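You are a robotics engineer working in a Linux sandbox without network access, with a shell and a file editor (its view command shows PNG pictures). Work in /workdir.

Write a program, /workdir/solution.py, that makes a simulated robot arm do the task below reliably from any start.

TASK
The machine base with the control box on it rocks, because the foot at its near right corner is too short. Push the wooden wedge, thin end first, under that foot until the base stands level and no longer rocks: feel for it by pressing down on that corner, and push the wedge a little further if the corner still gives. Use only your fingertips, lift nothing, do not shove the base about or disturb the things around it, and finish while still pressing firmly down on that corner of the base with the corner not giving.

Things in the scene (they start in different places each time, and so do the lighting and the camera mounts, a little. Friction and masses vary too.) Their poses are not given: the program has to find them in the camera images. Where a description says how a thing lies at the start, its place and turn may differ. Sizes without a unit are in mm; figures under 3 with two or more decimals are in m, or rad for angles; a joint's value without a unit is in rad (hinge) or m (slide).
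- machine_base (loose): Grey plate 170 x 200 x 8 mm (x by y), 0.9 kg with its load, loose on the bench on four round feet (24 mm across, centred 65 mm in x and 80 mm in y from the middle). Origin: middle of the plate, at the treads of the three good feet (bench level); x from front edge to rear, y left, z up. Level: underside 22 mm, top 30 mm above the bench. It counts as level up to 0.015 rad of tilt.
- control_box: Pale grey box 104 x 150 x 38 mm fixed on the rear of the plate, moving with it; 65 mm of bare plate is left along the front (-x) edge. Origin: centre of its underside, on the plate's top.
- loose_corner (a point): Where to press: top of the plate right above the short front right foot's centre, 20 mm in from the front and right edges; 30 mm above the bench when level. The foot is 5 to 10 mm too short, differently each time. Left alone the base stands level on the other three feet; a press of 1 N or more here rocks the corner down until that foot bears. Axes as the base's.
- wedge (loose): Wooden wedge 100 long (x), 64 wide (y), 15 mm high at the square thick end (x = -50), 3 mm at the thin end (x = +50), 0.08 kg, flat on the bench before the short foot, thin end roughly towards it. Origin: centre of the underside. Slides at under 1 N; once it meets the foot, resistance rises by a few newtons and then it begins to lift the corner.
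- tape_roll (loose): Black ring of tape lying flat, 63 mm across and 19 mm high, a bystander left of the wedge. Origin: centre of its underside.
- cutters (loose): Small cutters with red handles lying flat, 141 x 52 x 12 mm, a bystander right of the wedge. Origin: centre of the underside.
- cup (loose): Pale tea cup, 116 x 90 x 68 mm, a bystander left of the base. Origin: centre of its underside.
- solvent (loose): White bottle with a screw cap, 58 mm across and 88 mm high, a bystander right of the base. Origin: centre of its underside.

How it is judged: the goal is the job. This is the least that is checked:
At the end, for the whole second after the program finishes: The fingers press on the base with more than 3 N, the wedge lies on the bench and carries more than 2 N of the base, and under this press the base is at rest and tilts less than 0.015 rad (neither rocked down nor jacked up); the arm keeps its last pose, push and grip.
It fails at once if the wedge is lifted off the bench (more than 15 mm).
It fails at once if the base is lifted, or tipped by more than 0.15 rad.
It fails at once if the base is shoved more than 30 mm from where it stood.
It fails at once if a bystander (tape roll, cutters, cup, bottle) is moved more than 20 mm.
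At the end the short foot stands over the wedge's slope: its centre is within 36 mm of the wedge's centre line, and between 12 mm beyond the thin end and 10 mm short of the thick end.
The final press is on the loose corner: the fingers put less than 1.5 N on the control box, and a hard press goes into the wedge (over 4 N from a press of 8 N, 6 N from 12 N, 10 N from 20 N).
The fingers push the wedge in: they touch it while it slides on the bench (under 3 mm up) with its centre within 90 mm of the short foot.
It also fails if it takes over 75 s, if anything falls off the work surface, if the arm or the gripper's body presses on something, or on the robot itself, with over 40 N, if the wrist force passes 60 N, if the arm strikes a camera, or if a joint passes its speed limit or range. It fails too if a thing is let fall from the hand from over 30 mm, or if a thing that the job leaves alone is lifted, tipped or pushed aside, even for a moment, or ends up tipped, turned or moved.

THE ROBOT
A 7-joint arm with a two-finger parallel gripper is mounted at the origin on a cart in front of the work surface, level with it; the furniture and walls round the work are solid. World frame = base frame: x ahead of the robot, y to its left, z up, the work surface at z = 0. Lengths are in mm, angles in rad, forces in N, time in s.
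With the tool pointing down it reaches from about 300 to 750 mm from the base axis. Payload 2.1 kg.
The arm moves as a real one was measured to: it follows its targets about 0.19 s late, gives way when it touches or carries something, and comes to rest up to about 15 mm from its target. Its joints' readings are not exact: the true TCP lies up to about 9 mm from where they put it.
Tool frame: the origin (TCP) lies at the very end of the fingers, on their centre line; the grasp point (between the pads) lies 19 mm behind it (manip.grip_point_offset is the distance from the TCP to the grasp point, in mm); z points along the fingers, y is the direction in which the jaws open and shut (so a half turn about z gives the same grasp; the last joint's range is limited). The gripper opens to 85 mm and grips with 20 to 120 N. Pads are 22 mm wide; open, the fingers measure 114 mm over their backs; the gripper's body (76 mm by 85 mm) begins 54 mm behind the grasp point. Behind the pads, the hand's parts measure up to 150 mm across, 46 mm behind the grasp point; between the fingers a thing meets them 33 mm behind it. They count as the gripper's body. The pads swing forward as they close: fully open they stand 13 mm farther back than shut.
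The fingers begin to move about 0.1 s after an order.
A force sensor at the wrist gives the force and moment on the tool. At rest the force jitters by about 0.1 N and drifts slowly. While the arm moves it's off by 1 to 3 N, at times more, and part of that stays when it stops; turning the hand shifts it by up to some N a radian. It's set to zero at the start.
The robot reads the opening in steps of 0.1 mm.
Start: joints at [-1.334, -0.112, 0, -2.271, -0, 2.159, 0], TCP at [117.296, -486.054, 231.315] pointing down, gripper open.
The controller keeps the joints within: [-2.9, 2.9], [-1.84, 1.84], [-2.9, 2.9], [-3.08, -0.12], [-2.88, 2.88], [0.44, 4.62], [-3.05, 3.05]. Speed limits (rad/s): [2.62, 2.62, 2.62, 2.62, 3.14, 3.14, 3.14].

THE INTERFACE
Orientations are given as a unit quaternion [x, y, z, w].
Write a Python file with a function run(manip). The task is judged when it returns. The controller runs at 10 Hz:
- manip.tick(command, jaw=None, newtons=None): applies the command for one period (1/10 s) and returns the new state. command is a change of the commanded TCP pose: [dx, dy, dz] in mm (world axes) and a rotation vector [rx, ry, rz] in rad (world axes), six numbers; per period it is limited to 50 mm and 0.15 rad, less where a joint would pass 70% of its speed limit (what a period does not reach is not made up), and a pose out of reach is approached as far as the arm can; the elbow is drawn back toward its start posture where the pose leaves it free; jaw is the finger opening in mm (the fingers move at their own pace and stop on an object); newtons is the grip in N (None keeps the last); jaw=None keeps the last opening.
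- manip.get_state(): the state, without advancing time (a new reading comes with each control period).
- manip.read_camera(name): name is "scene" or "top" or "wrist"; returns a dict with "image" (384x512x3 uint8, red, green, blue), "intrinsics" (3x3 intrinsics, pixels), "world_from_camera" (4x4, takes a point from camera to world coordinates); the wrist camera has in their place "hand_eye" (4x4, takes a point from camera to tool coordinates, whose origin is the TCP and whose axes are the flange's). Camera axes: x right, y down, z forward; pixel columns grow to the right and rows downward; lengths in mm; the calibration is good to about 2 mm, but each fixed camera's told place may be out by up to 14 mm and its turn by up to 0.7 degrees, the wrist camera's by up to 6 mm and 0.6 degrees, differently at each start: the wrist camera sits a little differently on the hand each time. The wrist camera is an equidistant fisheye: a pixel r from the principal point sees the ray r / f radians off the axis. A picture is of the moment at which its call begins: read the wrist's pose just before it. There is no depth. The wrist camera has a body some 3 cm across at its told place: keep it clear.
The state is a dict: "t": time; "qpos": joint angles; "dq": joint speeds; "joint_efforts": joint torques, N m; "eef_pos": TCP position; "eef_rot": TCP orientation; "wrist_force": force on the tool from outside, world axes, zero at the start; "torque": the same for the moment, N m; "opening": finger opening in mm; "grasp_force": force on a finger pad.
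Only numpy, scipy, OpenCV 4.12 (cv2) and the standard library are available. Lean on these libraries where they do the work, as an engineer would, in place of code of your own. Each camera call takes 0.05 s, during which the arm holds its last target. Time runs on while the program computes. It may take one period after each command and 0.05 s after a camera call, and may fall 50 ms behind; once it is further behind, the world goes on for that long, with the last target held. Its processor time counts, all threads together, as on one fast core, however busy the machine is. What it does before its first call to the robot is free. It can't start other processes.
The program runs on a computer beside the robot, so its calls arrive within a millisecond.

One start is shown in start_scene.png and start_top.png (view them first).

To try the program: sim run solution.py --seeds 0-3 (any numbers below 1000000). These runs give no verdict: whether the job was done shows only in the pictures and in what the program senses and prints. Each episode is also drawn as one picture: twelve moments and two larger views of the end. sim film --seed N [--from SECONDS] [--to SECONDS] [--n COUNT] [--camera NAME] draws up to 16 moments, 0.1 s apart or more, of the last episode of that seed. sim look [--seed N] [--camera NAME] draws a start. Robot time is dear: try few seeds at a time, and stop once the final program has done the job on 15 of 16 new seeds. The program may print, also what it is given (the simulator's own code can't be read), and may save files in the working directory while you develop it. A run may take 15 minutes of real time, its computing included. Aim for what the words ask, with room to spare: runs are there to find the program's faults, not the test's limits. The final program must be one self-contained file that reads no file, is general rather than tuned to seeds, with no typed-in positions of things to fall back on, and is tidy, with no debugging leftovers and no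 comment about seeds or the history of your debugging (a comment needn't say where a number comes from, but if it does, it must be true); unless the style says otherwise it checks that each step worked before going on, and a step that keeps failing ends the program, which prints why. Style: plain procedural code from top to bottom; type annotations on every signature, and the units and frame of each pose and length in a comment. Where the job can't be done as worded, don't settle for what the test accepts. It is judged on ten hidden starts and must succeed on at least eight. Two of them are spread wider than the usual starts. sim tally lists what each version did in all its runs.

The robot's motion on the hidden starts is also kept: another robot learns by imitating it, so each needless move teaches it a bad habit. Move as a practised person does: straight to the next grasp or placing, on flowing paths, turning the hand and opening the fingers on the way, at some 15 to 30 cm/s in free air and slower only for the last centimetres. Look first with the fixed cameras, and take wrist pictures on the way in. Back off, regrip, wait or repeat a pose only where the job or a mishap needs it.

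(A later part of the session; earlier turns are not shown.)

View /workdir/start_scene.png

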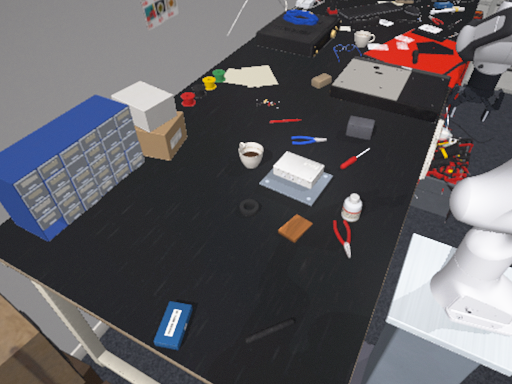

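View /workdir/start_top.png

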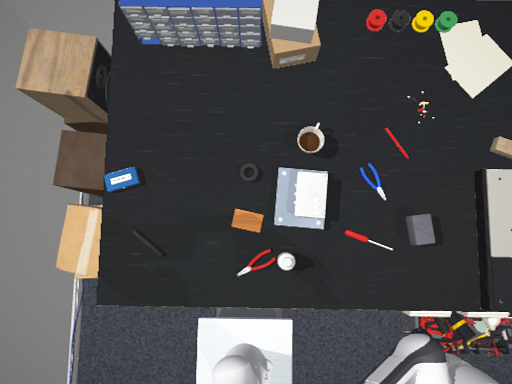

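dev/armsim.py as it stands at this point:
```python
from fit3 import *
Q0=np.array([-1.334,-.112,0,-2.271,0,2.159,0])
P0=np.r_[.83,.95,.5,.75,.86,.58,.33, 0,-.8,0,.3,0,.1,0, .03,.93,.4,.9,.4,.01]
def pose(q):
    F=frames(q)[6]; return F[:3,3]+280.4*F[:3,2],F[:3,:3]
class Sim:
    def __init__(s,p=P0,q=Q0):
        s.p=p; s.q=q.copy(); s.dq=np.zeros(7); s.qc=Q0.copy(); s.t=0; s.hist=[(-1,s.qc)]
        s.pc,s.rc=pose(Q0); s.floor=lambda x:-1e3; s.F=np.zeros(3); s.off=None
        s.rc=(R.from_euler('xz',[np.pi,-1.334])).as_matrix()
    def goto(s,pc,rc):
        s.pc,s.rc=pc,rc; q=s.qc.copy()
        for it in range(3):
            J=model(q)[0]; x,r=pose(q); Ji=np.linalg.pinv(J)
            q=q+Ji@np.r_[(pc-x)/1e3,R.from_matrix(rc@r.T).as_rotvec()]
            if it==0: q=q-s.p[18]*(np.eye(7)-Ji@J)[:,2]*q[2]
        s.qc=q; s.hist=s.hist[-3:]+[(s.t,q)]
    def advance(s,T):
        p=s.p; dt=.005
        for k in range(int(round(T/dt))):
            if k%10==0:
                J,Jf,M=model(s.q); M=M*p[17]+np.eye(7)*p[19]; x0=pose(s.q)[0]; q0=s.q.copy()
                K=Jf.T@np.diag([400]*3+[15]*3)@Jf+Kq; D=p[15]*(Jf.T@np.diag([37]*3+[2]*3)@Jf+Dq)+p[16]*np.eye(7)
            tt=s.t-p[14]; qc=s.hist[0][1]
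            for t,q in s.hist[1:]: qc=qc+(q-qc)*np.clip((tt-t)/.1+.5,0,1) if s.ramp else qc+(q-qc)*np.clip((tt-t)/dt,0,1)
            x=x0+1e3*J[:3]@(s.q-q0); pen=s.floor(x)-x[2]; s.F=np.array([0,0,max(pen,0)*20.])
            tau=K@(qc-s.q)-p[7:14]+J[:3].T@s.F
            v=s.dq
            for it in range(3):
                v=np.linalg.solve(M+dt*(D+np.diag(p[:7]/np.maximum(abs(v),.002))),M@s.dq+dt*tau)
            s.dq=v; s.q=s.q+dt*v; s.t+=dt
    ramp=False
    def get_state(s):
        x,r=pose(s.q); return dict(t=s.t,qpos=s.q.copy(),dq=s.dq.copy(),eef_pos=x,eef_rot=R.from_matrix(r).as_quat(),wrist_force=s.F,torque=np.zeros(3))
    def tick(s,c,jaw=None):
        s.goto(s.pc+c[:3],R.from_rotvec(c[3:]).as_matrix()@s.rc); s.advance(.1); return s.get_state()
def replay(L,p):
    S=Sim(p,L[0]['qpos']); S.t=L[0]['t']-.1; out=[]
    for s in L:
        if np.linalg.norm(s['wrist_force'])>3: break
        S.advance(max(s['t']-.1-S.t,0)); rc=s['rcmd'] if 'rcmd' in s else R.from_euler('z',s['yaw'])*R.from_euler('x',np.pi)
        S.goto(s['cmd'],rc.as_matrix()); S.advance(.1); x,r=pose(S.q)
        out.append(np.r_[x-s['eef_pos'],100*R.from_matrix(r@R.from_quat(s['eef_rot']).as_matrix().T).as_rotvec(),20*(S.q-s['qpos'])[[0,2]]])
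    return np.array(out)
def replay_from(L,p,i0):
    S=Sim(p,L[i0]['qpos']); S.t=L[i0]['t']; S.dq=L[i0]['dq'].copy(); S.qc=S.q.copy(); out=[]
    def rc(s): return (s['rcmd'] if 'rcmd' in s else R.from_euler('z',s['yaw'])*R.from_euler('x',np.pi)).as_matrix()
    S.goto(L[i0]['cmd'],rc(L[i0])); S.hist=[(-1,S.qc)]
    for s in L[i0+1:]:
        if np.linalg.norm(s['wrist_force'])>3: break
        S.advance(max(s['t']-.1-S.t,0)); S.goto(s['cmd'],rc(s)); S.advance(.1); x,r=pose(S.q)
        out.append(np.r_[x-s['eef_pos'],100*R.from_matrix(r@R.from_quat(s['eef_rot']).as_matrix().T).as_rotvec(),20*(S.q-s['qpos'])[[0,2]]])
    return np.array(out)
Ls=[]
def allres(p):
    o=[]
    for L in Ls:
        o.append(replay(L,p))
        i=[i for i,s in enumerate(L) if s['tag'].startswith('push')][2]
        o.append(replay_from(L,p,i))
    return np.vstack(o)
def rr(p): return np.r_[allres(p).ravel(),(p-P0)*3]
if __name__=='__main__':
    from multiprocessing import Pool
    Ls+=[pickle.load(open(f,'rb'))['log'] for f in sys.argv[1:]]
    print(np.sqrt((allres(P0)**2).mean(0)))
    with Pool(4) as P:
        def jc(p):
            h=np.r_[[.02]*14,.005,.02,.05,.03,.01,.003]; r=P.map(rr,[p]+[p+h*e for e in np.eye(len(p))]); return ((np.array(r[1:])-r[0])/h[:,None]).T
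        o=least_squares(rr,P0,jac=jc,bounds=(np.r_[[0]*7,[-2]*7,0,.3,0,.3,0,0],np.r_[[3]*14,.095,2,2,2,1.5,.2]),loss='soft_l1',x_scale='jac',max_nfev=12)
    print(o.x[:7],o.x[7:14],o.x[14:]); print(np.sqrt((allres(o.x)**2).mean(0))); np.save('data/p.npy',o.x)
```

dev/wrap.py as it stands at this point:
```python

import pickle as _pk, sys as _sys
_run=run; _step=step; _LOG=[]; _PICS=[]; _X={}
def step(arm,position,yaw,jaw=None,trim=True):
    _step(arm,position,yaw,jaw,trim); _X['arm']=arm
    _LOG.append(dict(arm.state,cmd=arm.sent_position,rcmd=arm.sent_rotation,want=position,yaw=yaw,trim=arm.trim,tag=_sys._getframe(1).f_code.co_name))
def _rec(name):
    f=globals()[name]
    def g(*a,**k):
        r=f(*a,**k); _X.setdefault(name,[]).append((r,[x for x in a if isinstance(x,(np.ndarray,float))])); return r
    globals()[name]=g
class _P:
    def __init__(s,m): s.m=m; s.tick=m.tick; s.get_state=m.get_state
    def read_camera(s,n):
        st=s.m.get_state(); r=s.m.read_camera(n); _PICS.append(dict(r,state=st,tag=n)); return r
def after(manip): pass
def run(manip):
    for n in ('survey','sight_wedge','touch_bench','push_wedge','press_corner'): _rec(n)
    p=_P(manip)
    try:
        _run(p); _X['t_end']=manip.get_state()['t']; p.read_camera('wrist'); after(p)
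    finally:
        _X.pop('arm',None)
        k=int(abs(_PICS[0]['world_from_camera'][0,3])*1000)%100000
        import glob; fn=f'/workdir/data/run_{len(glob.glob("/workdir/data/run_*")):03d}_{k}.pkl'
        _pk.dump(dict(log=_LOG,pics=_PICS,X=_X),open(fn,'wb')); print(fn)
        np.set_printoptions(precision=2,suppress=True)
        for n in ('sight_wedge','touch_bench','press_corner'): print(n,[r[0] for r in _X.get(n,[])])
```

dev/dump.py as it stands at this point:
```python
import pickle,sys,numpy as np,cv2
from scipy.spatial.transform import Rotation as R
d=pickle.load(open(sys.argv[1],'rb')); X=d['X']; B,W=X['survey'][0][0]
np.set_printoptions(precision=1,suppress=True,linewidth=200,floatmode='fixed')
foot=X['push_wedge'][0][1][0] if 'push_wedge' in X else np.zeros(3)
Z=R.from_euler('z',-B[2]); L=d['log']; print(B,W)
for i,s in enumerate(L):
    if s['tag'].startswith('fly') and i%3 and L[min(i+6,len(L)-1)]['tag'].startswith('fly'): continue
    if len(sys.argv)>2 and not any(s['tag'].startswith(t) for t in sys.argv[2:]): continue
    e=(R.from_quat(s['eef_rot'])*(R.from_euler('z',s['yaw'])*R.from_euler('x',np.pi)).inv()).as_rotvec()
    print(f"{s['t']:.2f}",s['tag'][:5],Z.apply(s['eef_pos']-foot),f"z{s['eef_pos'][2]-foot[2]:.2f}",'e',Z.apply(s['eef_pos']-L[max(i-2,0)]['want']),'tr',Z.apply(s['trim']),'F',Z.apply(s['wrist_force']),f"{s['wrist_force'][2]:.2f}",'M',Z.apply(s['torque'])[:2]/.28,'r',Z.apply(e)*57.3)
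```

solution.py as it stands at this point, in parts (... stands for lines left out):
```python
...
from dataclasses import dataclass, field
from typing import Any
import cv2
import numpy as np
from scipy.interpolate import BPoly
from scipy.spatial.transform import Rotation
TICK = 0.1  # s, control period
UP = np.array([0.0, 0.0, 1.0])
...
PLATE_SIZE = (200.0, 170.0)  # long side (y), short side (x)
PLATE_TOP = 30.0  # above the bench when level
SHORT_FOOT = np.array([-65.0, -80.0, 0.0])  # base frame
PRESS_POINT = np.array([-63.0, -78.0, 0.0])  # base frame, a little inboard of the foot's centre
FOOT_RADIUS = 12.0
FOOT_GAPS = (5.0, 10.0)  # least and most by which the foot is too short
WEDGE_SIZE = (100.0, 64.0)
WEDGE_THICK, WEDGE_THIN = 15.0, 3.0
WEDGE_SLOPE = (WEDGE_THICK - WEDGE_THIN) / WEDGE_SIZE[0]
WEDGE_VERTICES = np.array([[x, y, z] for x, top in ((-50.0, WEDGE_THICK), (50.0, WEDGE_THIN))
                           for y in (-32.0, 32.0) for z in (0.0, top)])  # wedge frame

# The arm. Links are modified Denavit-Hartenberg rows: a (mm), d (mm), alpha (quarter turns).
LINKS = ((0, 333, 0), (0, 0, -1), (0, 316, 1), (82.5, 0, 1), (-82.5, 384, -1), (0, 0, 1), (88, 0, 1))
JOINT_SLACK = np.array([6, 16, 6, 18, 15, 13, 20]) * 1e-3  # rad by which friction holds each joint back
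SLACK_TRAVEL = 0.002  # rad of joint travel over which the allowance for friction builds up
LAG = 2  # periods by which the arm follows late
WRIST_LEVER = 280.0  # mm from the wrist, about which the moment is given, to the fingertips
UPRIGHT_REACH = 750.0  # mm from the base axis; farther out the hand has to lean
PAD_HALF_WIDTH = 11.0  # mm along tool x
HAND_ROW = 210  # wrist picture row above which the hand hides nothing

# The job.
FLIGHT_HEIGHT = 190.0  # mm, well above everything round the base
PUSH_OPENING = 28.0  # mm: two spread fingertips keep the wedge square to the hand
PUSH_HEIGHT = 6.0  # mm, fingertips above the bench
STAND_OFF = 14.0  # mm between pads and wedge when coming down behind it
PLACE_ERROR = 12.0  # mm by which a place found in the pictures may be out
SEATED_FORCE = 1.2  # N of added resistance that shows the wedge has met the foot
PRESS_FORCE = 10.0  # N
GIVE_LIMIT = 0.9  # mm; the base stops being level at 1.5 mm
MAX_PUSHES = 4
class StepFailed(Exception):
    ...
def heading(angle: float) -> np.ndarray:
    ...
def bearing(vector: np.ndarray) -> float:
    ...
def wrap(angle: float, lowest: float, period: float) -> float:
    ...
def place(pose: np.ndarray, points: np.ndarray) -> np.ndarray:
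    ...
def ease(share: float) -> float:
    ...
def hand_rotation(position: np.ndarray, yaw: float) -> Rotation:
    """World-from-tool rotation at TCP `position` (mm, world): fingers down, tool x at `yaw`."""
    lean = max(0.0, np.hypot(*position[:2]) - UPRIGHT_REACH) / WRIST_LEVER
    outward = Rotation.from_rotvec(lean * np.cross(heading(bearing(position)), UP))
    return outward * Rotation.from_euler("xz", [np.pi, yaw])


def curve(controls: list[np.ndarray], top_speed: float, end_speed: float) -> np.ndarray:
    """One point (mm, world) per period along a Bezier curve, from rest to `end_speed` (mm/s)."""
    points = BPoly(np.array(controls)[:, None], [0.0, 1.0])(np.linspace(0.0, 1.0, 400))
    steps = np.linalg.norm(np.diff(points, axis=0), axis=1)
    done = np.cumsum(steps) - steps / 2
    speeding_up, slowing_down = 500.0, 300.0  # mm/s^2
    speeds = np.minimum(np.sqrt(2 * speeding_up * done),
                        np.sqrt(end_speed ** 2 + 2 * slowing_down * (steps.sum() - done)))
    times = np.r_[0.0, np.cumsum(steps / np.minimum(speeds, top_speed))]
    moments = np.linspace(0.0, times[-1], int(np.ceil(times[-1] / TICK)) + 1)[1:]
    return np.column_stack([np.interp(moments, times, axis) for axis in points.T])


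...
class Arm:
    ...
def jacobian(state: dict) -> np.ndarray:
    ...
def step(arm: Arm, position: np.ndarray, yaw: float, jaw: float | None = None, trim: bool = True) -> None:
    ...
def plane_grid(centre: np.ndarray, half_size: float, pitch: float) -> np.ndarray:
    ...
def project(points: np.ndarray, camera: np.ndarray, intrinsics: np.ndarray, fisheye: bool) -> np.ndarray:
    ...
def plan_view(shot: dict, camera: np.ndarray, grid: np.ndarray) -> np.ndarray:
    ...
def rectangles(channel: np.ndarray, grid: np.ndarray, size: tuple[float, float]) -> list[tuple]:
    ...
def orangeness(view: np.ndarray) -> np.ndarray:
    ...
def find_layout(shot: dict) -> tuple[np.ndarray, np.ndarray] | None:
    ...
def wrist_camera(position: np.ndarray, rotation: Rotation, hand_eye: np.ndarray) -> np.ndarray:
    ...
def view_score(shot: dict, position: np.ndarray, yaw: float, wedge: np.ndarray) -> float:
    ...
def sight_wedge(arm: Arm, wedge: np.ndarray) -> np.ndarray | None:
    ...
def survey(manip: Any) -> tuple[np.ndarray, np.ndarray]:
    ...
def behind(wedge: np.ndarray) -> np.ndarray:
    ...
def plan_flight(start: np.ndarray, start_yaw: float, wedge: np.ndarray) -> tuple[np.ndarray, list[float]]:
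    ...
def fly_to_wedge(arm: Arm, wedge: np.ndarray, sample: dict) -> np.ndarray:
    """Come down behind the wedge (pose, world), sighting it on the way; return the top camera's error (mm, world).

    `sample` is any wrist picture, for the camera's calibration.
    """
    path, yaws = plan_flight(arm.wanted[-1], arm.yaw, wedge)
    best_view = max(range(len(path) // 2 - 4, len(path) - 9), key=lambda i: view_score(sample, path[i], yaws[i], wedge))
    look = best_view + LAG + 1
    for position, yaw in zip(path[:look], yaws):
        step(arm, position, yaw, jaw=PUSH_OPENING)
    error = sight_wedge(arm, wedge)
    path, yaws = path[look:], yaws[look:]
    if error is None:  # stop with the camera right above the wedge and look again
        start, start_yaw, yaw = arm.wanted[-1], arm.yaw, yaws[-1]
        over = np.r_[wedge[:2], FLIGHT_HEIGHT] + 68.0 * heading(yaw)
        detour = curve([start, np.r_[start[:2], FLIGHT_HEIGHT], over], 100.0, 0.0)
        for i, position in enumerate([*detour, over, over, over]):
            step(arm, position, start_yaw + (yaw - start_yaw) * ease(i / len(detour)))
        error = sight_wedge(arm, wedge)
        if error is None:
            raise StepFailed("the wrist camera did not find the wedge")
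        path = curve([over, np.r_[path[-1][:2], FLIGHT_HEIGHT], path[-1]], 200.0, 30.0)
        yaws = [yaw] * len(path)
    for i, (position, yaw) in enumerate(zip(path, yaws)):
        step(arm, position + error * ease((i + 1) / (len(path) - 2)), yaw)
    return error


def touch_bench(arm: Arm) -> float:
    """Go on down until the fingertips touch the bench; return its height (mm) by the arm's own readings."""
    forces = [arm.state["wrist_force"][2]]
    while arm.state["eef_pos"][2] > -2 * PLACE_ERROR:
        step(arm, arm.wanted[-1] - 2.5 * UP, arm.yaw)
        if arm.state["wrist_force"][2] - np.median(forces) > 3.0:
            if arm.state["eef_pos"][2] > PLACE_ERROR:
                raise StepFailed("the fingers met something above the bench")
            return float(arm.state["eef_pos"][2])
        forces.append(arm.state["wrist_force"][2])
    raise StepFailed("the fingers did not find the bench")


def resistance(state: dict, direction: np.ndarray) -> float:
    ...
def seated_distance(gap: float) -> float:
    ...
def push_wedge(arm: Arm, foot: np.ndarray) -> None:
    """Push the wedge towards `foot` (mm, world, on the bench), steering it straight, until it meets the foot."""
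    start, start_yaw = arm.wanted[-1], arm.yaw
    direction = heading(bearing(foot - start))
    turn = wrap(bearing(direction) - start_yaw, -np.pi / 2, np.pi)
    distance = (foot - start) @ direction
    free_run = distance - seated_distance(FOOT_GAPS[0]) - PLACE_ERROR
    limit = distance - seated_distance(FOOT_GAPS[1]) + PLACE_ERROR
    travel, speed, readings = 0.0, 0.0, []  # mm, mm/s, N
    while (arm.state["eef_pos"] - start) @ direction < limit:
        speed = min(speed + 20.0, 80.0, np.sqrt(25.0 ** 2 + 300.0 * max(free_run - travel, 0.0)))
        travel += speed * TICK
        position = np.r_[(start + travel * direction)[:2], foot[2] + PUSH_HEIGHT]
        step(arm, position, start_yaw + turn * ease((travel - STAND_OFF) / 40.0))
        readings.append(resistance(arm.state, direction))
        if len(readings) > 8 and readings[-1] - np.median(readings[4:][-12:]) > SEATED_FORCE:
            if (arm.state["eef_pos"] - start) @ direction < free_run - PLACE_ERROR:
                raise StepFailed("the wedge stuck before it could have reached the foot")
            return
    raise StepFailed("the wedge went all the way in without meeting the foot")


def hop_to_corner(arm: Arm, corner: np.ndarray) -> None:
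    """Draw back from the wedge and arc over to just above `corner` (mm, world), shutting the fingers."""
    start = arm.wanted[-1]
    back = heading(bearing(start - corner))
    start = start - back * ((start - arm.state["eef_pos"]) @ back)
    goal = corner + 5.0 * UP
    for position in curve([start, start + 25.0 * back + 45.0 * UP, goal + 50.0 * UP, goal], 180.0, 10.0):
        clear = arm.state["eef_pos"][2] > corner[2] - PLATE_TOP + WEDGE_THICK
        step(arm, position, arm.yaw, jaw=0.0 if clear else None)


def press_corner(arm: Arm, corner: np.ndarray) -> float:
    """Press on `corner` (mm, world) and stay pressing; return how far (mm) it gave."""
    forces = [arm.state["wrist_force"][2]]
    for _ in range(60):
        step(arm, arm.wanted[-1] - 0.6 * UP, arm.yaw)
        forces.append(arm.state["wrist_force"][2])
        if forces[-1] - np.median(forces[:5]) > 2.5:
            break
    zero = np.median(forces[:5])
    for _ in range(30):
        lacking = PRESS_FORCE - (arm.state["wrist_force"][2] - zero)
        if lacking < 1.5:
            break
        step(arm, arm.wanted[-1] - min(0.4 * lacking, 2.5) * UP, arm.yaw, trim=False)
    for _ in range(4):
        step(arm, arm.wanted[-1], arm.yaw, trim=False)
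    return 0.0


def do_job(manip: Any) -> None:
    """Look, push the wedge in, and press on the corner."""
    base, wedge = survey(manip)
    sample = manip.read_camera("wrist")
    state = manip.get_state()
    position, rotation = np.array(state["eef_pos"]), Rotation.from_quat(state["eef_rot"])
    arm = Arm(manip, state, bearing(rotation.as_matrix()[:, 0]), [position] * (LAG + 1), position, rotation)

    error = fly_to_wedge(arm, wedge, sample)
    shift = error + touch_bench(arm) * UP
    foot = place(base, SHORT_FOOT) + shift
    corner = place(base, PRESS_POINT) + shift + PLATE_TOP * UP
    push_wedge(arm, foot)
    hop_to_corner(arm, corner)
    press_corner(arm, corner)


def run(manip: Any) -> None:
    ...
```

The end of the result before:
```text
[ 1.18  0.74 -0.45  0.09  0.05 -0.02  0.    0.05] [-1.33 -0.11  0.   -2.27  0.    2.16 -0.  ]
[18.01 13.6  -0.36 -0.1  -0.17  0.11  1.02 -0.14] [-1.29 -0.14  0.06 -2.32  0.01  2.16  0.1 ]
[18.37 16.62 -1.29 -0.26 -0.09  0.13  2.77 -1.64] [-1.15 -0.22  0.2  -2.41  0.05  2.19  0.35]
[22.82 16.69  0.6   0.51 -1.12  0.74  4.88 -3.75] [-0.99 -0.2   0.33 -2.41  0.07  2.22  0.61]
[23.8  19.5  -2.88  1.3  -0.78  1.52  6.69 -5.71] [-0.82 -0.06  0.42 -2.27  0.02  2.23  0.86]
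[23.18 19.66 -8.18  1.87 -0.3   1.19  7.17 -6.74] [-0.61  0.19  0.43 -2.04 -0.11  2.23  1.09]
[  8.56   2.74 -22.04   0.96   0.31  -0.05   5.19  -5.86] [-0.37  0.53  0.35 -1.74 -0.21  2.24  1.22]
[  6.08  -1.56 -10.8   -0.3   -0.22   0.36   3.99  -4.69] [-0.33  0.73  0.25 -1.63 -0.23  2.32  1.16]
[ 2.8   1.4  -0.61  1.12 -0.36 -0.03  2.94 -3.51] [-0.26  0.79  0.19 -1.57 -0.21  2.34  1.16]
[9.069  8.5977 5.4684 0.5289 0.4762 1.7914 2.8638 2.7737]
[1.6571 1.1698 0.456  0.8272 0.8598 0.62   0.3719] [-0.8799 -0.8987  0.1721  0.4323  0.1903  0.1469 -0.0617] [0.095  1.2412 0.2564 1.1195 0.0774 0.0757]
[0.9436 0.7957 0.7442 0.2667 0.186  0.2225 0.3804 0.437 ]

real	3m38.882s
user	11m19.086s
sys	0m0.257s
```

```bash
cd /workdir; export OMP_NUM_THREADS=1; sed -i 's|ramp=False|ramp=True|; s| .03,.93,.4,.9,.4,.01\]| .13,.95,.3,.95,.08,.04]|; s|\[3\]\*14,.095|[3]*14,.2|' dev/armsim.py; time python3 dev/armsim.py data/exp_0.pkl data/run_00*
```

```text
[1.6782 0.9862 1.1903 0.3133 0.248  0.2804 0.3926 0.4479]
[1.5286 1.1884 0.3735 0.8281 0.8352 0.6101 0.3592] [-0.8179 -0.9077  0.1531  0.436   0.1577  0.1475 -0.0625] [0.1101 1.1347 0.3584 1.0505 0.0772 0.0234]
[0.9401 0.7556 0.7419 0.2646 0.1881 0.2124 0.3743 0.4312]

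real	2m36.443s
user	7m39.860s
sys	0m0.252s
```

```bash
cd /workdir; export OMP_NUM_THREADS=1; python3 - <<'E'
s=open('solution.py').read()
def sub(a,b,new):
    global s
    i=s.index(a); j=s.index(b,i); s=s[:i]+new+s[j:]
sub("JOINT_SLACK =","WRIST_LEVER =",'''FLANGE_TO_TCP = 0.173  # m
# The arm is drawn to its target by springs at its joints and its flange, and held back by friction.
# These figures reproduce its recorded motion.
JOINT_SPRINGS = np.diag([40.0, 30.0, 50.0, 25.0, 35.0, 25.0, 10.0])  # N m / rad
FLANGE_SPRINGS = np.diag([400.0, 400.0, 400.0, 15.0, 15.0, 15.0])  # N / m, N m / rad
JOINT_FRICTION = np.array([0.8, 1.05, 0.35, 0.75, 0.75, 0.55, 0.32])  # N m
FRICTION_TRAVEL = 0.002  # rad of joint travel over which the allowance for friction builds up
SAG = 1.3  # N by which the hand seems heavier than the controller allows for
INERTIA_LEAD = 0.012  # s^2: mm of extra command per mm/s^2
LAG = 1.3  # periods by which the reading after a command trails that command
''')
sub("    speeding_up, slowing_down","    moments =",'''    tangents = np.diff(points, axis=0) / steps[:, None]
    curvature = np.linalg.norm(np.gradient(tangents, done, axis=0), axis=1)
    squares = np.minimum(top_speed ** 2, 450.0 / (curvature + 1e-9))  # 450 mm/s^2 in bends
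    squares[0], squares[-1] = 2 * 500.0 * done[0], end_speed ** 2 + 1.0
    rise, fall = 2 * 500.0 * done, 2 * 250.0 * done  # 500 mm/s^2 speeding up, 250 slowing down
    squares = np.minimum.accumulate(squares - rise) + rise
    squares = np.minimum.accumulate((squares + fall)[::-1])[::-1] - fall
    times = np.r_[0.0, np.cumsum(steps / np.sqrt(squares))]
''')
sub("    slack: np","# ------",'''    sliding: np.ndarray = field(default_factory=lambda: np.zeros(7))  # -1..1, last direction of each joint
    trim: np.ndarray = field(default_factory=lambda: np.zeros(3))  # mm, summed position error


def jacobian(joints: np.ndarray, beyond_wrist: float) -> np.ndarray:
    """Motion (m and rad, world) per rad of each joint, of the point on the hand's axis `beyond_wrist` (mm)."""
    frames = [np.eye(4)]
    for (a, d, quarters), angle in zip(LINKS, joints):
        ca, sa = np.cos(quarters * np.pi / 2), np.sin(quarters * np.pi / 2)
        c, s = np.cos(angle), np.sin(angle)
        link = [[c, -s, 0, a], [s * ca, c * ca, -sa, -sa * d], [s * sa, c * sa, ca, ca * d], [0, 0, 0, 1]]
        frames.append(frames[-1] @ link)
    axes, origins = np.array(frames)[1:, :3, 2], np.array(frames)[1:, :3, 3]
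    point = origins[-1] + beyond_wrist * axes[-1]
    return np.hstack([np.cross(axes, point - origins) / 1000, axes]).T


def step(arm: Arm, position: np.ndarray, yaw: float, jaw: float | None = None, press: float | None = None) -> None:
    """Aim the TCP at `position` (mm, world) for one period, allowing for friction, inertia and past error.

    With `press` (N) the fingers bear straight down that hard, and position errors are left alone.
    """
    last, before = arm.wanted[-1], arm.wanted[-2]
    rotation = hand_rotation(position, yaw)
    twist = np.r_[(position - last) / 1000, (rotation * hand_rotation(last, arm.yaw).inv()).as_rotvec()]
    tip, flange = jacobian(arm.state["qpos"], WRIST_TO_TCP), jacobian(arm.state["qpos"], WRIST_TO_FLANGE)
    arm.sliding = np.clip(arm.sliding + np.linalg.pinv(tip) @ twist / FRICTION_TRAVEL, -1, 1)
    torques = JOINT_FRICTION * arm.sliding + tip[2] * (SAG - (press or 0.0))
    stretch = tip @ np.linalg.solve(JOINT_SPRINGS + flange.T @ FLANGE_SPRINGS @ flange, torques)
    if press is None and np.linalg.norm(position - last) < 12.0:
        error = last + (LAG - 1) * (before - last) + (before - last) - arm.state["eef_pos"]
        arm.trim = np.clip(arm.trim + TRIM_GAIN * np.clip(error, -3, 3), -12, 12)
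    lead = INERTIA_LEAD * (position - 2 * last + before) / TICK ** 2
    sent_position = position + 1000 * stretch[:3] + lead + arm.trim
    sent_rotation = Rotation.from_rotvec(stretch[3:]) * rotation
    command = np.r_[sent_position - arm.sent_position, (sent_rotation * arm.sent_rotation.inv()).as_rotvec()]
    arm.state = arm.manip.tick(command, jaw=jaw)
    arm.sent_position, arm.sent_rotation, arm.yaw = sent_position, sent_rotation, yaw
    arm.wanted.append(position)


def restart_from_here(arm: Arm, direction: np.ndarray) -> None:
    """Forget how far the target has run past a contact along `direction` (unit vector, world)."""
    here = arm.wanted[-1] + direction * ((arm.state["eef_pos"] - arm.wanted[-1]) @ direction)
    arm.wanted += [here] * 3


''')
s=s.replace('error = last + (LAG - 1) * (before - last) + (before - last) - arm.state["eef_pos"]','error = before + (LAG - 1) * (arm.wanted[-3] - before) - arm.state["eef_pos"]')
s=s.replace("FLANGE_TO_TCP = 0.173  # m\n","WRIST_TO_FLANGE, WRIST_TO_TCP = 107.0, 280.4  # mm along the hand's axis; the moment is given about the wrist\n")
sub("WRIST_LEVER =","UPRIGHT_REACH","TRIM_GAIN = 0.2  # share of the position error worked off per period\n")
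s=s.replace("WRIST_LEVER","WRIST_TO_TCP").replace("best_view + LAG + 1","best_view + round(LAG) + 1").replace("[position] * (LAG + 1)","[position] * 3")
s=s.replace('''            return float(arm.state["eef_pos"][2])''','''            restart_from_here(arm, UP)
            return float(arm.state["eef_pos"][2])''').replace('np.median(forces) > 3.0','np.median(forces) > 2.5')
s=s.replace('''foot")
            return
''','''foot")
            restart_from_here(arm, direction)
            return
''')
s=s.replace('''    start = start - back * ((start - arm.state["eef_pos"]) @ back)\n''','')
s=s.replace("foot[2] + PUSH_HEIGHT]","foot[2] + PUSH_HEIGHT * ease(travel / 8.0)]")
sub("def press_corner","def do_job",'''def press_corner(arm: Arm, corner: np.ndarray) -> float:
    """Press on `corner` (mm, world) and stay pressing; return how far (mm) it gave."""
    forces = [arm.state["wrist_force"][2]]
    for _ in range(60):
        step(arm, arm.wanted[-1] - 0.7 * UP, arm.yaw)
        forces.append(arm.state["wrist_force"][2])
        if forces[-1] - np.median(forces[:5]) > 2.5:
            break
    zero = np.median(forces[:5])
    press = 0.0
    for _ in range(12):
        lacking = PRESS_FORCE - (arm.state["wrist_force"][2] - zero)
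        press += 0.3 * lacking
        step(arm, arm.wanted[-1], arm.yaw, press=press)
    return 0.0


''')
open('solution.py','w').write(s)
E
sed -i 's/def step(arm,position,yaw,jaw=None,trim=True)/def step(arm,position,yaw,jaw=None,press=None)/; s/_step(arm,position,yaw,jaw,trim)/_step(arm,position,yaw,jaw,press)/' dev/wrap.py
sed -i "s/-L\[max(i-2,0)\]\['want'\]/-.7*L[max(i-1,0)]['want']-.3*L[max(i-2,0)]['want']/" dev/dump.py
cat > dev/tune.py <<'E'
import sys; sys.path.insert(0,'.')
from armsim import *
import solution as S
from multiprocessing import Pool
p0=np.load('data/p.npy'); p0[0]=.85; p0[7]=0
def episode(a):
    k,over,verbose=a
    for n,v in over.items(): setattr(S,n,v)
    rng=np.random.default_rng(k); p=p0.copy(); p[:7]*=rng.uniform(.85,1.15,7)
    yaw=k*2.4%6.283-3.14; c=np.array([rng.uniform(500,640),rng.uniform(-90,140),0]); d=S.heading(yaw)
    w=np.r_[(c-95*d)[:2],yaw+rng.uniform(-.15,.15)]; foot=c+20*d
    m=Sim(p); m.floor=lambda x:0 if np.linalg.norm((x-foot)[:2])>35 else 30
    gs=m.get_state; stop=rng.uniform(65,106)
    def g():
        s=gs(); s['torque']=np.cross(S.UP,d)*.28*(3 if (foot-s['eef_pos'])@d<stop else 0); return s
    m.get_state=g
    st=g(); arm=S.Arm(m,st,-1.334,[st['eef_pos']]*3,st['eef_pos'],R.from_quat(st['eef_rot']))
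    log=[]; 
    if not hasattr(S,'_s'): S._s=S.step
    def step(arm,pos,*a,**kw):
        S._s(arm,pos,*a,**kw); e=arm.state['eef_pos']-.7*arm.wanted[-2]-.3*arm.wanted[-3]; Z=R.from_euler('z',-yaw)
        log.append((sys._getframe(1).f_code.co_name[:3],Z.apply(e),Z.apply(arm.state['eef_pos']-foot),m.F[2]))
    S.step=step; err=np.r_[rng.uniform(-20,20,2),0]; w0=w-err
    def sw(arm,w): m.advance(.05); arm.state=g(); return err
    S.sight_wedge=sw
    shot=pickle.load(open('data/start_0_37891.pkl','rb'))['wrist']
    try:
        S.fly_to_wedge(arm,w0,shot); z=S.touch_bench(arm); S.push_wedge(arm,foot); S.hop_to_corner(arm,foot+30*S.UP); S.press_corner(arm,foot+30*S.UP)
    except S.StepFailed as e: print(k,e)
    if verbose:
        for l in log: print(l[0],l[1].round(1),l[2].round(1),round(l[3],1))
    G=lambda t,i:np.array([l[i] for l in log if l[0]==t] or [np.zeros(3)])
    pz=G('pus',2)[4:,2]
    return [len(log)/10,np.hypot(*S.behind(w)[:2]),G('fly',2)[-1,2],np.abs(G('fly',1)[-5:]).max(),np.abs(G('tou',1)[-1,:2]).max(),G('tou',3).max(),pz.min(),pz.max(),abs(G('pus',1)[:,1]).max(),abs(G('hop',1)).max(),G('hop',2)[-1,2],*G('pre',2)[-1,:2],G('pre',3)[-1]]
if __name__=='__main__':
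    np.set_printoptions(precision=1)
    if sys.argv[1].isdigit(): episode((int(sys.argv[1]),{},True)); sys.exit()
    with Pool(4) as P:
        for o in sys.argv[1:]:
            r=np.array(P.map(episode,[(k,eval(o),False) for k in range(16)])); print(o,'\n T R flyz flyerr touchxy touchF pzmin pzmax plat hoperr hopz px py F')
            print(r if len(sys.argv)==2 else np.vstack([r.min(0),abs(r).mean(0),r.max(0)]))
E
python3 dev/tune.py {}; python3 dev/tune.py 3
```

```text
{} 
 T R flyz flyerr touchxy touchF pzmin pzmax plat hoperr hopz px py F
[[ 11.  772.8  21.4   9.3   4.9   4.    1.8   6.9   5.   14.2  39.3  -1.4   0.5  10.2]
 [ 10.4 467.1  23.   12.8   4.7   3.    0.7   7.1   5.4   9.9  43.2   4.3   4.2  10.3]
 [  9.7 561.6  21.1  11.    2.    6.5   1.3   6.6   3.3   6.3  43.4  -1.    1.3  10.2]
 [ 11.3 665.6  20.3   9.6   5.1   5.9   1.5   7.    5.5  12.2  41.3   3.   -0.9  10.2]
 [  9.1 366.   22.8  14.8   4.9   5.9   1.9   7.5   3.3  10.3  42.3   7.   -1.3  10.1]
 [ 10.5 674.4  21.   10.5   3.4   9.   -0.1   6.9   5.9  13.9  39.4  -2.   -0.1  10.2]
 [ 12.1 560.4  21.6  10.2   6.4   5.7   1.2   6.5   7.7   7.8  44.6   1.1   3.8  10.2]
 [ 10.8 539.4  21.9  11.7   3.8   8.9   1.7   7.1   5.5   6.9  43.3   2.7  -4.9  10.2]
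 [ 11.6 711.9  21.    9.5   3.8   6.5  -0.1   6.7   4.5  13.8  40.3   0.6   0.2  10.2]
 [ 10.4 472.1  21.5  13.2   2.8   3.9   3.1   7.3   6.   12.5  41.1   4.9   0.8  10. ]
 [ 10.3 713.3  20.4   9.3   4.5   3.6   1.6   6.8   6.2   8.1  41.3  -2.1  -2.6  10.2]
 [ 11.4 636.5  21.5  10.3   5.6   5.    1.2   6.8   6.3  11.7  43.    2.2  -1.4  10.2]
 [ 11.1 374.4  23.8  15.6   5.2  10.2   1.8   7.4   2.    8.4  45.    5.5  -2.9  10.4]
 [ 11.8 674.6  21.7  12.4   5.    6.    0.1   6.9   3.6  12.2  40.9  -2.3  -0.4  10.2]
 [ 10.6 524.3  21.3  10.7   5.9   6.4   0.8   7.5   6.8   9.7  42.7   3.3   4.5  10.2]
 [  9.9 559.4  22.9  13.7   4.5   5.8   0.1   6.3   5.6   7.2  45.1  -0.7  -4.6  10.3]]
fly [-0.1 -0.  -0.1] [674.8  20.9 231.3] 0.0
fly [ 1.3  0.4 -0.4] [672.8  21.6 230.9] 0.0
fly [ 2.5  1.3 -0.8] [666.1  23.2 230.1] 0.0
fly [ 4.2  2.4 -0.9] [655.2  25.5 229.4] 0.0
fly [ 6.3  3.8 -0.9] [639.9  28.2 228.6] 0.0
fly [ 8.6  5.  -0.7] [619.9  31.1 227.7] 0.0
fly [10.7  6.1 -0.4] [595.8  33.9 226.8] 0.0
fly [12.2  6.6 -0. ] [569.8  36.1 225.9] 0.0
fly [13.   6.7  0.3] [543.2  37.6 225. ] 0.0
fly [12.9  6.5  0.5] [515.5  38.6 223.9] 0.0
fly [12.1  6.1  0.6] [487.3  39.3 222.7] 0.0
fly [11.3  5.6  0.6] [459.   39.6 221.4] 0.0
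fly [10.7  4.9  0.7] [430.8  39.5 220.1] 0.0
fly [10.2  4.1  0.7] [402.9  39.1 218.8] 0.0
fly [10.1  3.3  0.7] [375.2  38.6 217.4] 0.0
fly [10.1  2.5  0.8] [347.7  37.8 216.1] 0.0
fly [10.3  1.5  1. ] [320.4  36.8 214.9] 0.0
fly [11.3 -0.2  1.5] [293.9  34.9 214. ] 0.0
fly [13.  -1.9  2. ] [268.1  32.8 212.9] 0.0
fly [14.1 -2.1  2.4] [241.6  32.  211.7] 0.0
fly [14.1 -2.1  2.5] [214.1  31.3 210.2] 0.0
fly [12.8 -2.8  2.5] [185.4  29.7 208.5] 0.0
fly [13.1 -3.6  2.8] [158.2  27.9 206.9] 0.0
fly [15.3 -3.8  3.2] [132.9  26.6 205.4] 0.0
fly [ 5.8 -4.6  2.5] [ 96.   24.4 202.6] 0.0
fly [13.  -3.9  3. ] [ 75.8  23.7 200.7] 0.0
fly [18.  -2.9  3.7] [ 53.4  23.1 198.8] 0.0
fly [19.8 -2.8  4.5] [ 28.   21.6 196.5] 0.0
fly [19.8 -3.   5.1] [  0.8  19.6 193.6] 0.0
fly [19.1 -3.3  5.5] [-26.9  17.4 189.9] 0.0
fly [18.2 -3.5  6. ] [-54.7  15.3 185.1] 0.0
fly [17.  -3.7  6.4] [-82.   12.9 179. ] 0.0
fly [15.7 -4.   6.7] [-106.9   10.6  171.1] 0.0
fly [14.6 -3.9  7. ] [-128.4    8.8  161.4] 0.0
fly [13.3 -3.8  7.4] [-145.9    7.4  149.9] 0.0
fly [12.2 -3.9  8. ] [-159.2    6.2  136.5] 0.0
fly [11.3 -3.9  9.4] [-168.7    5.4  121. ] 0.0
fly [ 9.3 -3.7 10.8] [-176.1    5.1  103.1] 0.0
fly [ 7.9 -3.8 10.7] [-180.1    4.8   84.7] 0.0
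fly [ 7.6 -4.   9.6] [-181.4    4.6   67.4] 0.0
fly [ 7.5 -4.1  8.1] [-181.8    4.5   52.1] 0.0
fly [ 7.  -4.1  6.5] [-182.5    4.5   39.2] 0.0
fly [ 6.  -3.8  4.9] [-183.5    4.9   28.6] 0.0
fly [ 4.3 -3.4  3.1] [-185.2    5.2   20.3] 0.0
tou [ 2.4 -2.7  1.4] [-187.1    6.    14.4] 0.0
tou [ 0.6 -1.4 -0.1] [-188.9    7.3   10.2] 0.0
tou [-0.9  0.3 -1.2] [-190.4    9.     6.5] 0.0
tou [-1.9  1.9 -2. ] [-191.4   10.6    3.2] 0.0
tou [-2.3  3.1 -2.4] [-191.8   11.8    0.4] 0.0
tou [-3.6  4.7 -0.1] [-193.1   13.3    0.1] 0.0
tou [-4.1  5.1  2. ] [-193.6   13.8   -0.3] 5.9
pus [-5.1  5.5 -0. ] [-194.6   14.1   -0.3] 6.0
pus [-6.   4.6 -0.6] [-194.1   13.2    0. ] 0.0
pus [-5.8  2.2 -3. ] [-190.5   10.7    0.9] 0.0
pus [-6.5  1.1 -3.9] [-185.8    9.3    1.8] 0.0
pus [-7.3  1.1 -4.5] [-179.2    9.     1.5] 0.0
pus [-7.3  2.5 -4.3] [-171.2   10.     1.7] 0.0
pus [-7.3  3.5 -3.5] [-163.2   10.6    2.5] 0.0
pus [-6.9  3.8 -2.6] [-154.9   10.6    3.4] 0.0
pus [-6.1  3.9 -1.8] [-146.1   10.3    4.2] 0.0
pus [-5.2  3.8 -1.2] [-137.2    9.8    4.8] 0.0
pus [-3.9  3.5 -0.6] [-129.     9.2    5.4] 0.0
pus [-2.5  2.8  0. ] [-122.5    8.3    6. ] 0.0
pus [-0.8  1.9  0.5] [-117.5    7.2    6.5] 0.0
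pus [0.8 0.7 0.9] [-113.3    5.9    6.9] 0.0
pus [ 2.2 -0.3  1. ] [-109.5    4.8    7. ] 0.0
pus [ 3. -1.  1.] [-106.1    4.     7. ] 0.0
pus [ 3.2 -1.5  0.9] [-103.4    3.4    6.9] 0.0
pus [ 3.1 -1.7  0.9] [-101.1    3.1    6.9] 0.0
pus [ 2.6 -1.7  0.7] [-99.    3.    6.7] 0.0
pus [ 2.1 -1.6  0.6] [-97.1   2.9   6.6] 0.0
pus [ 1.5 -1.5  0.4] [-95.2   2.9   6.4] 0.0
pus [ 0.9 -1.3  0.3] [-93.2   3.1   6.3] 0.0
pus [ 0.6 -0.9  0.1] [-91.1   3.3   6.1] 0.0
pus [ 0.4 -0.5  0. ] [-88.8   3.6   6. ] 0.0
pus [ 0.3 -0.1 -0.1] [-86.3   3.9   5.9] 0.0
pus [ 0.2  0.2 -0.2] [-83.9   4.1   5.8] 0.0
pus [ 0.1  0.3 -0.2] [-81.5   4.1   5.8] 0.0
pus [ 0.   0.3 -0.2] [-79.1   4.    5.8] 0.0
hop [ 2.4  0.2 -0.2] [-76.7   3.8   5.8] 0.0
hop [ 3.3  0.6 -0.4] [-76.8   4.2   7.4] 0.0
hop [ 3.4 -0.2 -1.6] [-78.5   3.6  11.7] 0.0
hop [ 2.6 -0.8 -3.2] [-79.9   3.   19.1] 0.0
hop [ 0.3 -0.2 -4.5] [-79.2   3.4  27.7] 0.0
hop [-2.6  0.9 -5.7] [-74.7   4.2  36.3] 0.0
hop [-6.8  2.  -6.5] [-66.9   4.8  44.2] 0.0
hop [-10.5   2.5  -6.3] [-55.8   4.6  50.5] 0.0
hop [-12.2   2.6  -5. ] [-43.1   4.   54.3] 0.0
hop [-12.2   2.8  -2.7] [-30.8   3.7  55.5] 0.0
hop [-10.1   3.    0. ] [-19.4   3.4  54.2] 0.0
hop [-7.1  3.2  1.7] [-10.7   3.3  49.7] 0.0
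hop [-3.   2.6  2.8] [-4.   2.7 44.8] 0.0
hop [1.  2.  3.6] [ 0.8  2.  41.3] 0.0
pre [3.9 1.4 3.4] [ 3.9  1.4 38.8] 0.0
pre [5.6 0.7 2.6] [ 5.6  0.7 37.1] 0.0
pre [6.2 0.3 1.8] [ 6.2  0.3 35.6] 0.0
pre [ 5.9 -0.1  1. ] [ 5.9 -0.1 34.1] 0.0
pre [ 5.5 -0.7  0.3] [ 5.5 -0.7 32.7] 0.0
pre [ 5.  -1.2 -0.3] [ 5.  -1.2 31.5] 0.0
pre [ 4.6 -1.6 -0.5] [ 4.6 -1.6 30.5] 0.0
pre [ 4.1 -1.8 -0.4] [ 4.1 -1.8 29.9] 2.8
pre [ 3.4 -1.8  0.3] [ 3.4 -1.8 29.9] 1.1
pre [ 3.2 -2.   0.4] [ 3.2 -2.  29.8] 3.1
pre [ 3.2 -2.   0.3] [ 3.2 -2.  29.7] 6.3
pre [ 3.2 -1.9  0.2] [ 3.2 -1.9 29.6] 8.0
pre [ 3.2 -1.8  0.1] [ 3.2 -1.8 29.5] 9.0
pre [ 3.3 -1.6  0.1] [ 3.3 -1.6 29.5] 9.7
pre [ 3.2 -1.5  0.1] [ 3.2 -1.5 29.5] 10.0
pre [ 3.2 -1.4  0.1] [ 3.2 -1.4 29.5] 10.2
pre [ 3.1 -1.3  0.1] [ 3.1 -1.3 29.5] 10.3
pre [ 3.1 -1.2  0.1] [ 3.1 -1.2 29.5] 10.3
pre [ 3.1 -1.1  0.1] [ 3.1 -1.1 29.5] 10.3
pre [ 3.  -0.9  0.1] [ 3.  -0.9 29.5] 10.2
```

```bash
cd /workdir; export OMP_NUM_THREADS=1; python3 - <<'E'
s=open('solution.py').read()
s=s.replace('''    if press is None and np.linalg.norm(position - last) < 12.0:
        error = before + (LAG - 1) * (arm.wanted[-3] - before) - arm.state["eef_pos"]
        arm.trim = np.clip(arm.trim + TRIM_GAIN * np.clip(error, -3, 3), -12, 12)
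''','''    error = np.zeros(3)
    if press is None:
        error = np.clip(before + (LAG - 1) * (arm.wanted[-3] - before) - arm.state["eef_pos"], -8, 8)
    if np.linalg.norm(position - last) < 10.0:
        arm.trim = np.clip(arm.trim + TRIM_GAIN * error, -10, 10)
''').replace("+ lead + arm.trim","+ lead + ERROR_GAIN * error + arm.trim").replace("TRIM_GAIN = ","ERROR_GAIN = 0.4  # share of the position error added to the command\nTRIM_GAIN = ",1)
s=s.replace("LAG = 1.3","LAG = 1.75")
open('solution.py','w').write(s)
t=open('dev/tune.py').read()
t=t.replace("-.7*arm.wanted[-2]-.3*arm.wanted[-3]","-(2-S.LAG)*arm.wanted[-2]-(S.LAG-1)*arm.wanted[-3]")
open('dev/tune.py','w').write(t)
E
sed -i "s/-.7\*L\[max(i-1,0)\]\['want'\]-.3\*/-.25*L[max(i-1,0)]['want']-.75*/" dev/dump.py
b='dict(LAG=%s,ERROR_GAIN=%s,TRIM_GAIN=%s,INERTIA_LEAD=%s,FRICTION_TRAVEL=%s)'
python3 dev/tune.py $(for a in "1.75 0 .05 .012 .002" "1.75 0 .15 .012 .002" "1.75 .4 .1 .012 .002" "1.75 .8 .1 .012 .002" "1.75 .4 .1 .0 .002" "1.75 .4 .1 .024 .002" "1.6 .4 .1 .012 .002" "1.9 .4 .1 .012 .002" "1.75 .4 .1 .012 .0005" "1.75 .4 .1 .012 .006"; do printf "$b\n" $a; done)
```

```text
dict(LAG=1.75,ERROR_GAIN=0,TRIM_GAIN=.05,INERTIA_LEAD=.012,FRICTION_TRAVEL=.002) 
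 T R flyz flyerr touchxy touchF pzmin pzmax plat hoperr hopz px py F
[[  9.8 366.   21.2   5.5   1.8   3.2   1.5   5.    2.    3.8  38.3  -2.   -4.3  10.1]
 [ 11.2 579.6  22.6   7.8   3.4   6.3   2.7   5.9   4.2   5.8  41.2   2.4   1.6  10.2]
 [ 12.2 772.8  24.5  12.    5.    8.6   4.    6.8   6.1   9.6  43.5   5.9   2.4  10.4]]
dict(LAG=1.75,ERROR_GAIN=0,TRIM_GAIN=.15,INERTIA_LEAD=.012,FRICTION_TRAVEL=.002) 
 T R flyz flyerr touchxy touchF pzmin pzmax plat hoperr hopz px py F
[[  9.9 366.   21.1   5.5   0.6   3.3   0.6   6.1   2.1   3.8  38.4  -2.8  -4.5  10. ]
 [ 11.  579.6  22.3   7.8   3.7   6.5   1.9   6.8   4.5   6.1  41.6   2.6   2.1  10.2]
 [ 12.2 772.8  23.9  12.    5.3   9.2   3.7   7.4   5.9   8.5  44.5   7.3   4.1  10.4]]
dict(LAG=1.75,ERROR_GAIN=.4,TRIM_GAIN=.1,INERTIA_LEAD=.012,FRICTION_TRAVEL=.002) 
 T R flyz flyerr touchxy touchF pzmin pzmax plat hoperr hopz px py F
[[ 10.  366.   19.5   3.1   0.6   2.6   1.4   5.7   1.5   3.2  39.3  -2.1  -4.2  10.1]
 [ 11.  579.6  20.6   6.7   2.6   6.9   2.5   6.7   3.3   5.5  41.8   2.2   1.8  10.2]
 [ 12.3 772.8  21.9   9.5   4.1  11.4   3.9   8.1   5.6   9.2  44.6   6.    3.   10.3]]
dict(LAG=1.75,ERROR_GAIN=.8,TRIM_GAIN=.1,INERTIA_LEAD=.012,FRICTION_TRAVEL=.002) 
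 T R flyz flyerr touchxy touchF pzmin pzmax plat hoperr hopz px py F
[[  9.8 366.   15.9   4.1   0.9   2.9   1.1   6.4   1.3   3.4  39.1  -1.7  -4.3  10.1]
 [ 11.  579.6  18.5   7.4   2.7   8.7   2.4   7.6   3.3   5.4  41.4   2.    1.9  10.2]
 [ 12.1 772.8  21.9  11.9   4.   17.6   3.7   9.5   5.    8.8  44.8   4.6   2.3  10.2]]
dict(LAG=1.75,ERROR_GAIN=.4,TRIM_GAIN=.1,INERTIA_LEAD=.0,FRICTION_TRAVEL=.002) 
 T R flyz flyerr touchxy touchF pzmin pzmax plat hoperr hopz px py F
[[  9.9 366.   17.7   2.6   0.5   3.2   1.6   5.6   1.3   3.9  37.3  -2.6  -4.2  10.1]
 [ 10.9 579.6  18.7   4.7   2.8   7.7   3.4   7.2   3.4   6.9  40.1   2.1   1.4  10.2]
 [ 12.1 772.8  20.1   7.1   4.4  11.9   4.9   9.1   5.2   9.7  42.3   5.2   2.1  10.2]]
dict(LAG=1.75,ERROR_GAIN=.4,TRIM_GAIN=.1,INERTIA_LEAD=.024,FRICTION_TRAVEL=.002) 
 T R flyz flyerr touchxy touchF pzmin pzmax plat hoperr hopz px py F
[[  9.3 366.   22.    5.8   0.8   3.8   0.2   5.7   2.1   7.7  38.2  -1.1  -4.2  10.1]
 [ 10.9 579.6  22.8   9.3   2.5   5.9   1.3   6.5   3.3   9.3  42.7   2.2   1.6  10.2]
 [ 12.1 772.8  24.3  13.1   4.2   9.    2.7   7.7   5.   11.3  47.5   4.6   2.7  10.3]]
dict(LAG=1.6,ERROR_GAIN=.4,TRIM_GAIN=.1,INERTIA_LEAD=.012,FRICTION_TRAVEL=.002) 
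 T R flyz flyerr touchxy touchF pzmin pzmax plat hoperr hopz px py F
[[  9.7 366.   18.9   3.8   0.7   2.6   1.2   5.6   1.9   4.1  39.   -1.7  -4.4  10.1]
 [ 11.  579.6  20.1   7.4   3.    7.1   2.3   6.6   3.6   6.2  41.4   2.4   1.8  10.2]
 [ 12.3 772.8  21.3  10.7   4.8  11.1   3.9   8.1   5.6  10.   44.    5.3   3.2  10.3]]
dict(LAG=1.9,ERROR_GAIN=.4,TRIM_GAIN=.1,INERTIA_LEAD=.012,FRICTION_TRAVEL=.002) 
 T R flyz flyerr touchxy touchF pzmin pzmax plat hoperr hopz px py F
[[ 10.1 366.   20.4   3.3   0.5   2.7   1.6   5.7   1.7   4.2  39.4  -1.9  -4.   10.1]
 [ 11.  579.6  21.2   6.2   2.3   6.5   2.7   6.7   3.2   5.4  42.2   2.1   1.6  10.2]
 [ 12.3 772.8  22.4   9.1   4.   10.1   4.    8.2   5.1   8.3  45.2   5.6   3.   10.3]]
dict(LAG=1.75,ERROR_GAIN=.4,TRIM_GAIN=.1,INERTIA_LEAD=.012,FRICTION_TRAVEL=.0005) 
 T R flyz flyerr touchxy touchF pzmin pzmax plat hoperr hopz px py F
[[ 10.1 366.   19.6   4.8   0.8   2.6   1.6   5.6   1.4   3.4  39.3  -3.   -4.1  10.1]
 [ 11.1 579.6  20.9   7.    2.5   7.    2.6   6.7   3.1   5.4  41.8   2.5   2.2  10.2]
 [ 12.2 772.8  22.5   9.5   4.   10.5   3.6   8.1   4.9   8.9  44.8   6.    3.1  10.3]]
dict(LAG=1.75,ERROR_GAIN=.4,TRIM_GAIN=.1,INERTIA_LEAD=.012,FRICTION_TRAVEL=.006) 
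 T R flyz flyerr touchxy touchF pzmin pzmax plat hoperr hopz px py F
[[  9.7 366.   19.5   2.6   0.1   3.4   0.8   5.9   1.7   3.3  40.1  -1.2  -4.1  10.1]
 [ 11.  579.6  20.5   6.2   2.    7.4   2.3   6.8   3.3   5.6  42.    2.4   1.5  10.2]
 [ 12.3 772.8  21.5   9.    3.5  10.5   3.9   8.    5.5   9.3  43.9   6.1   2.6  10.3]]
```

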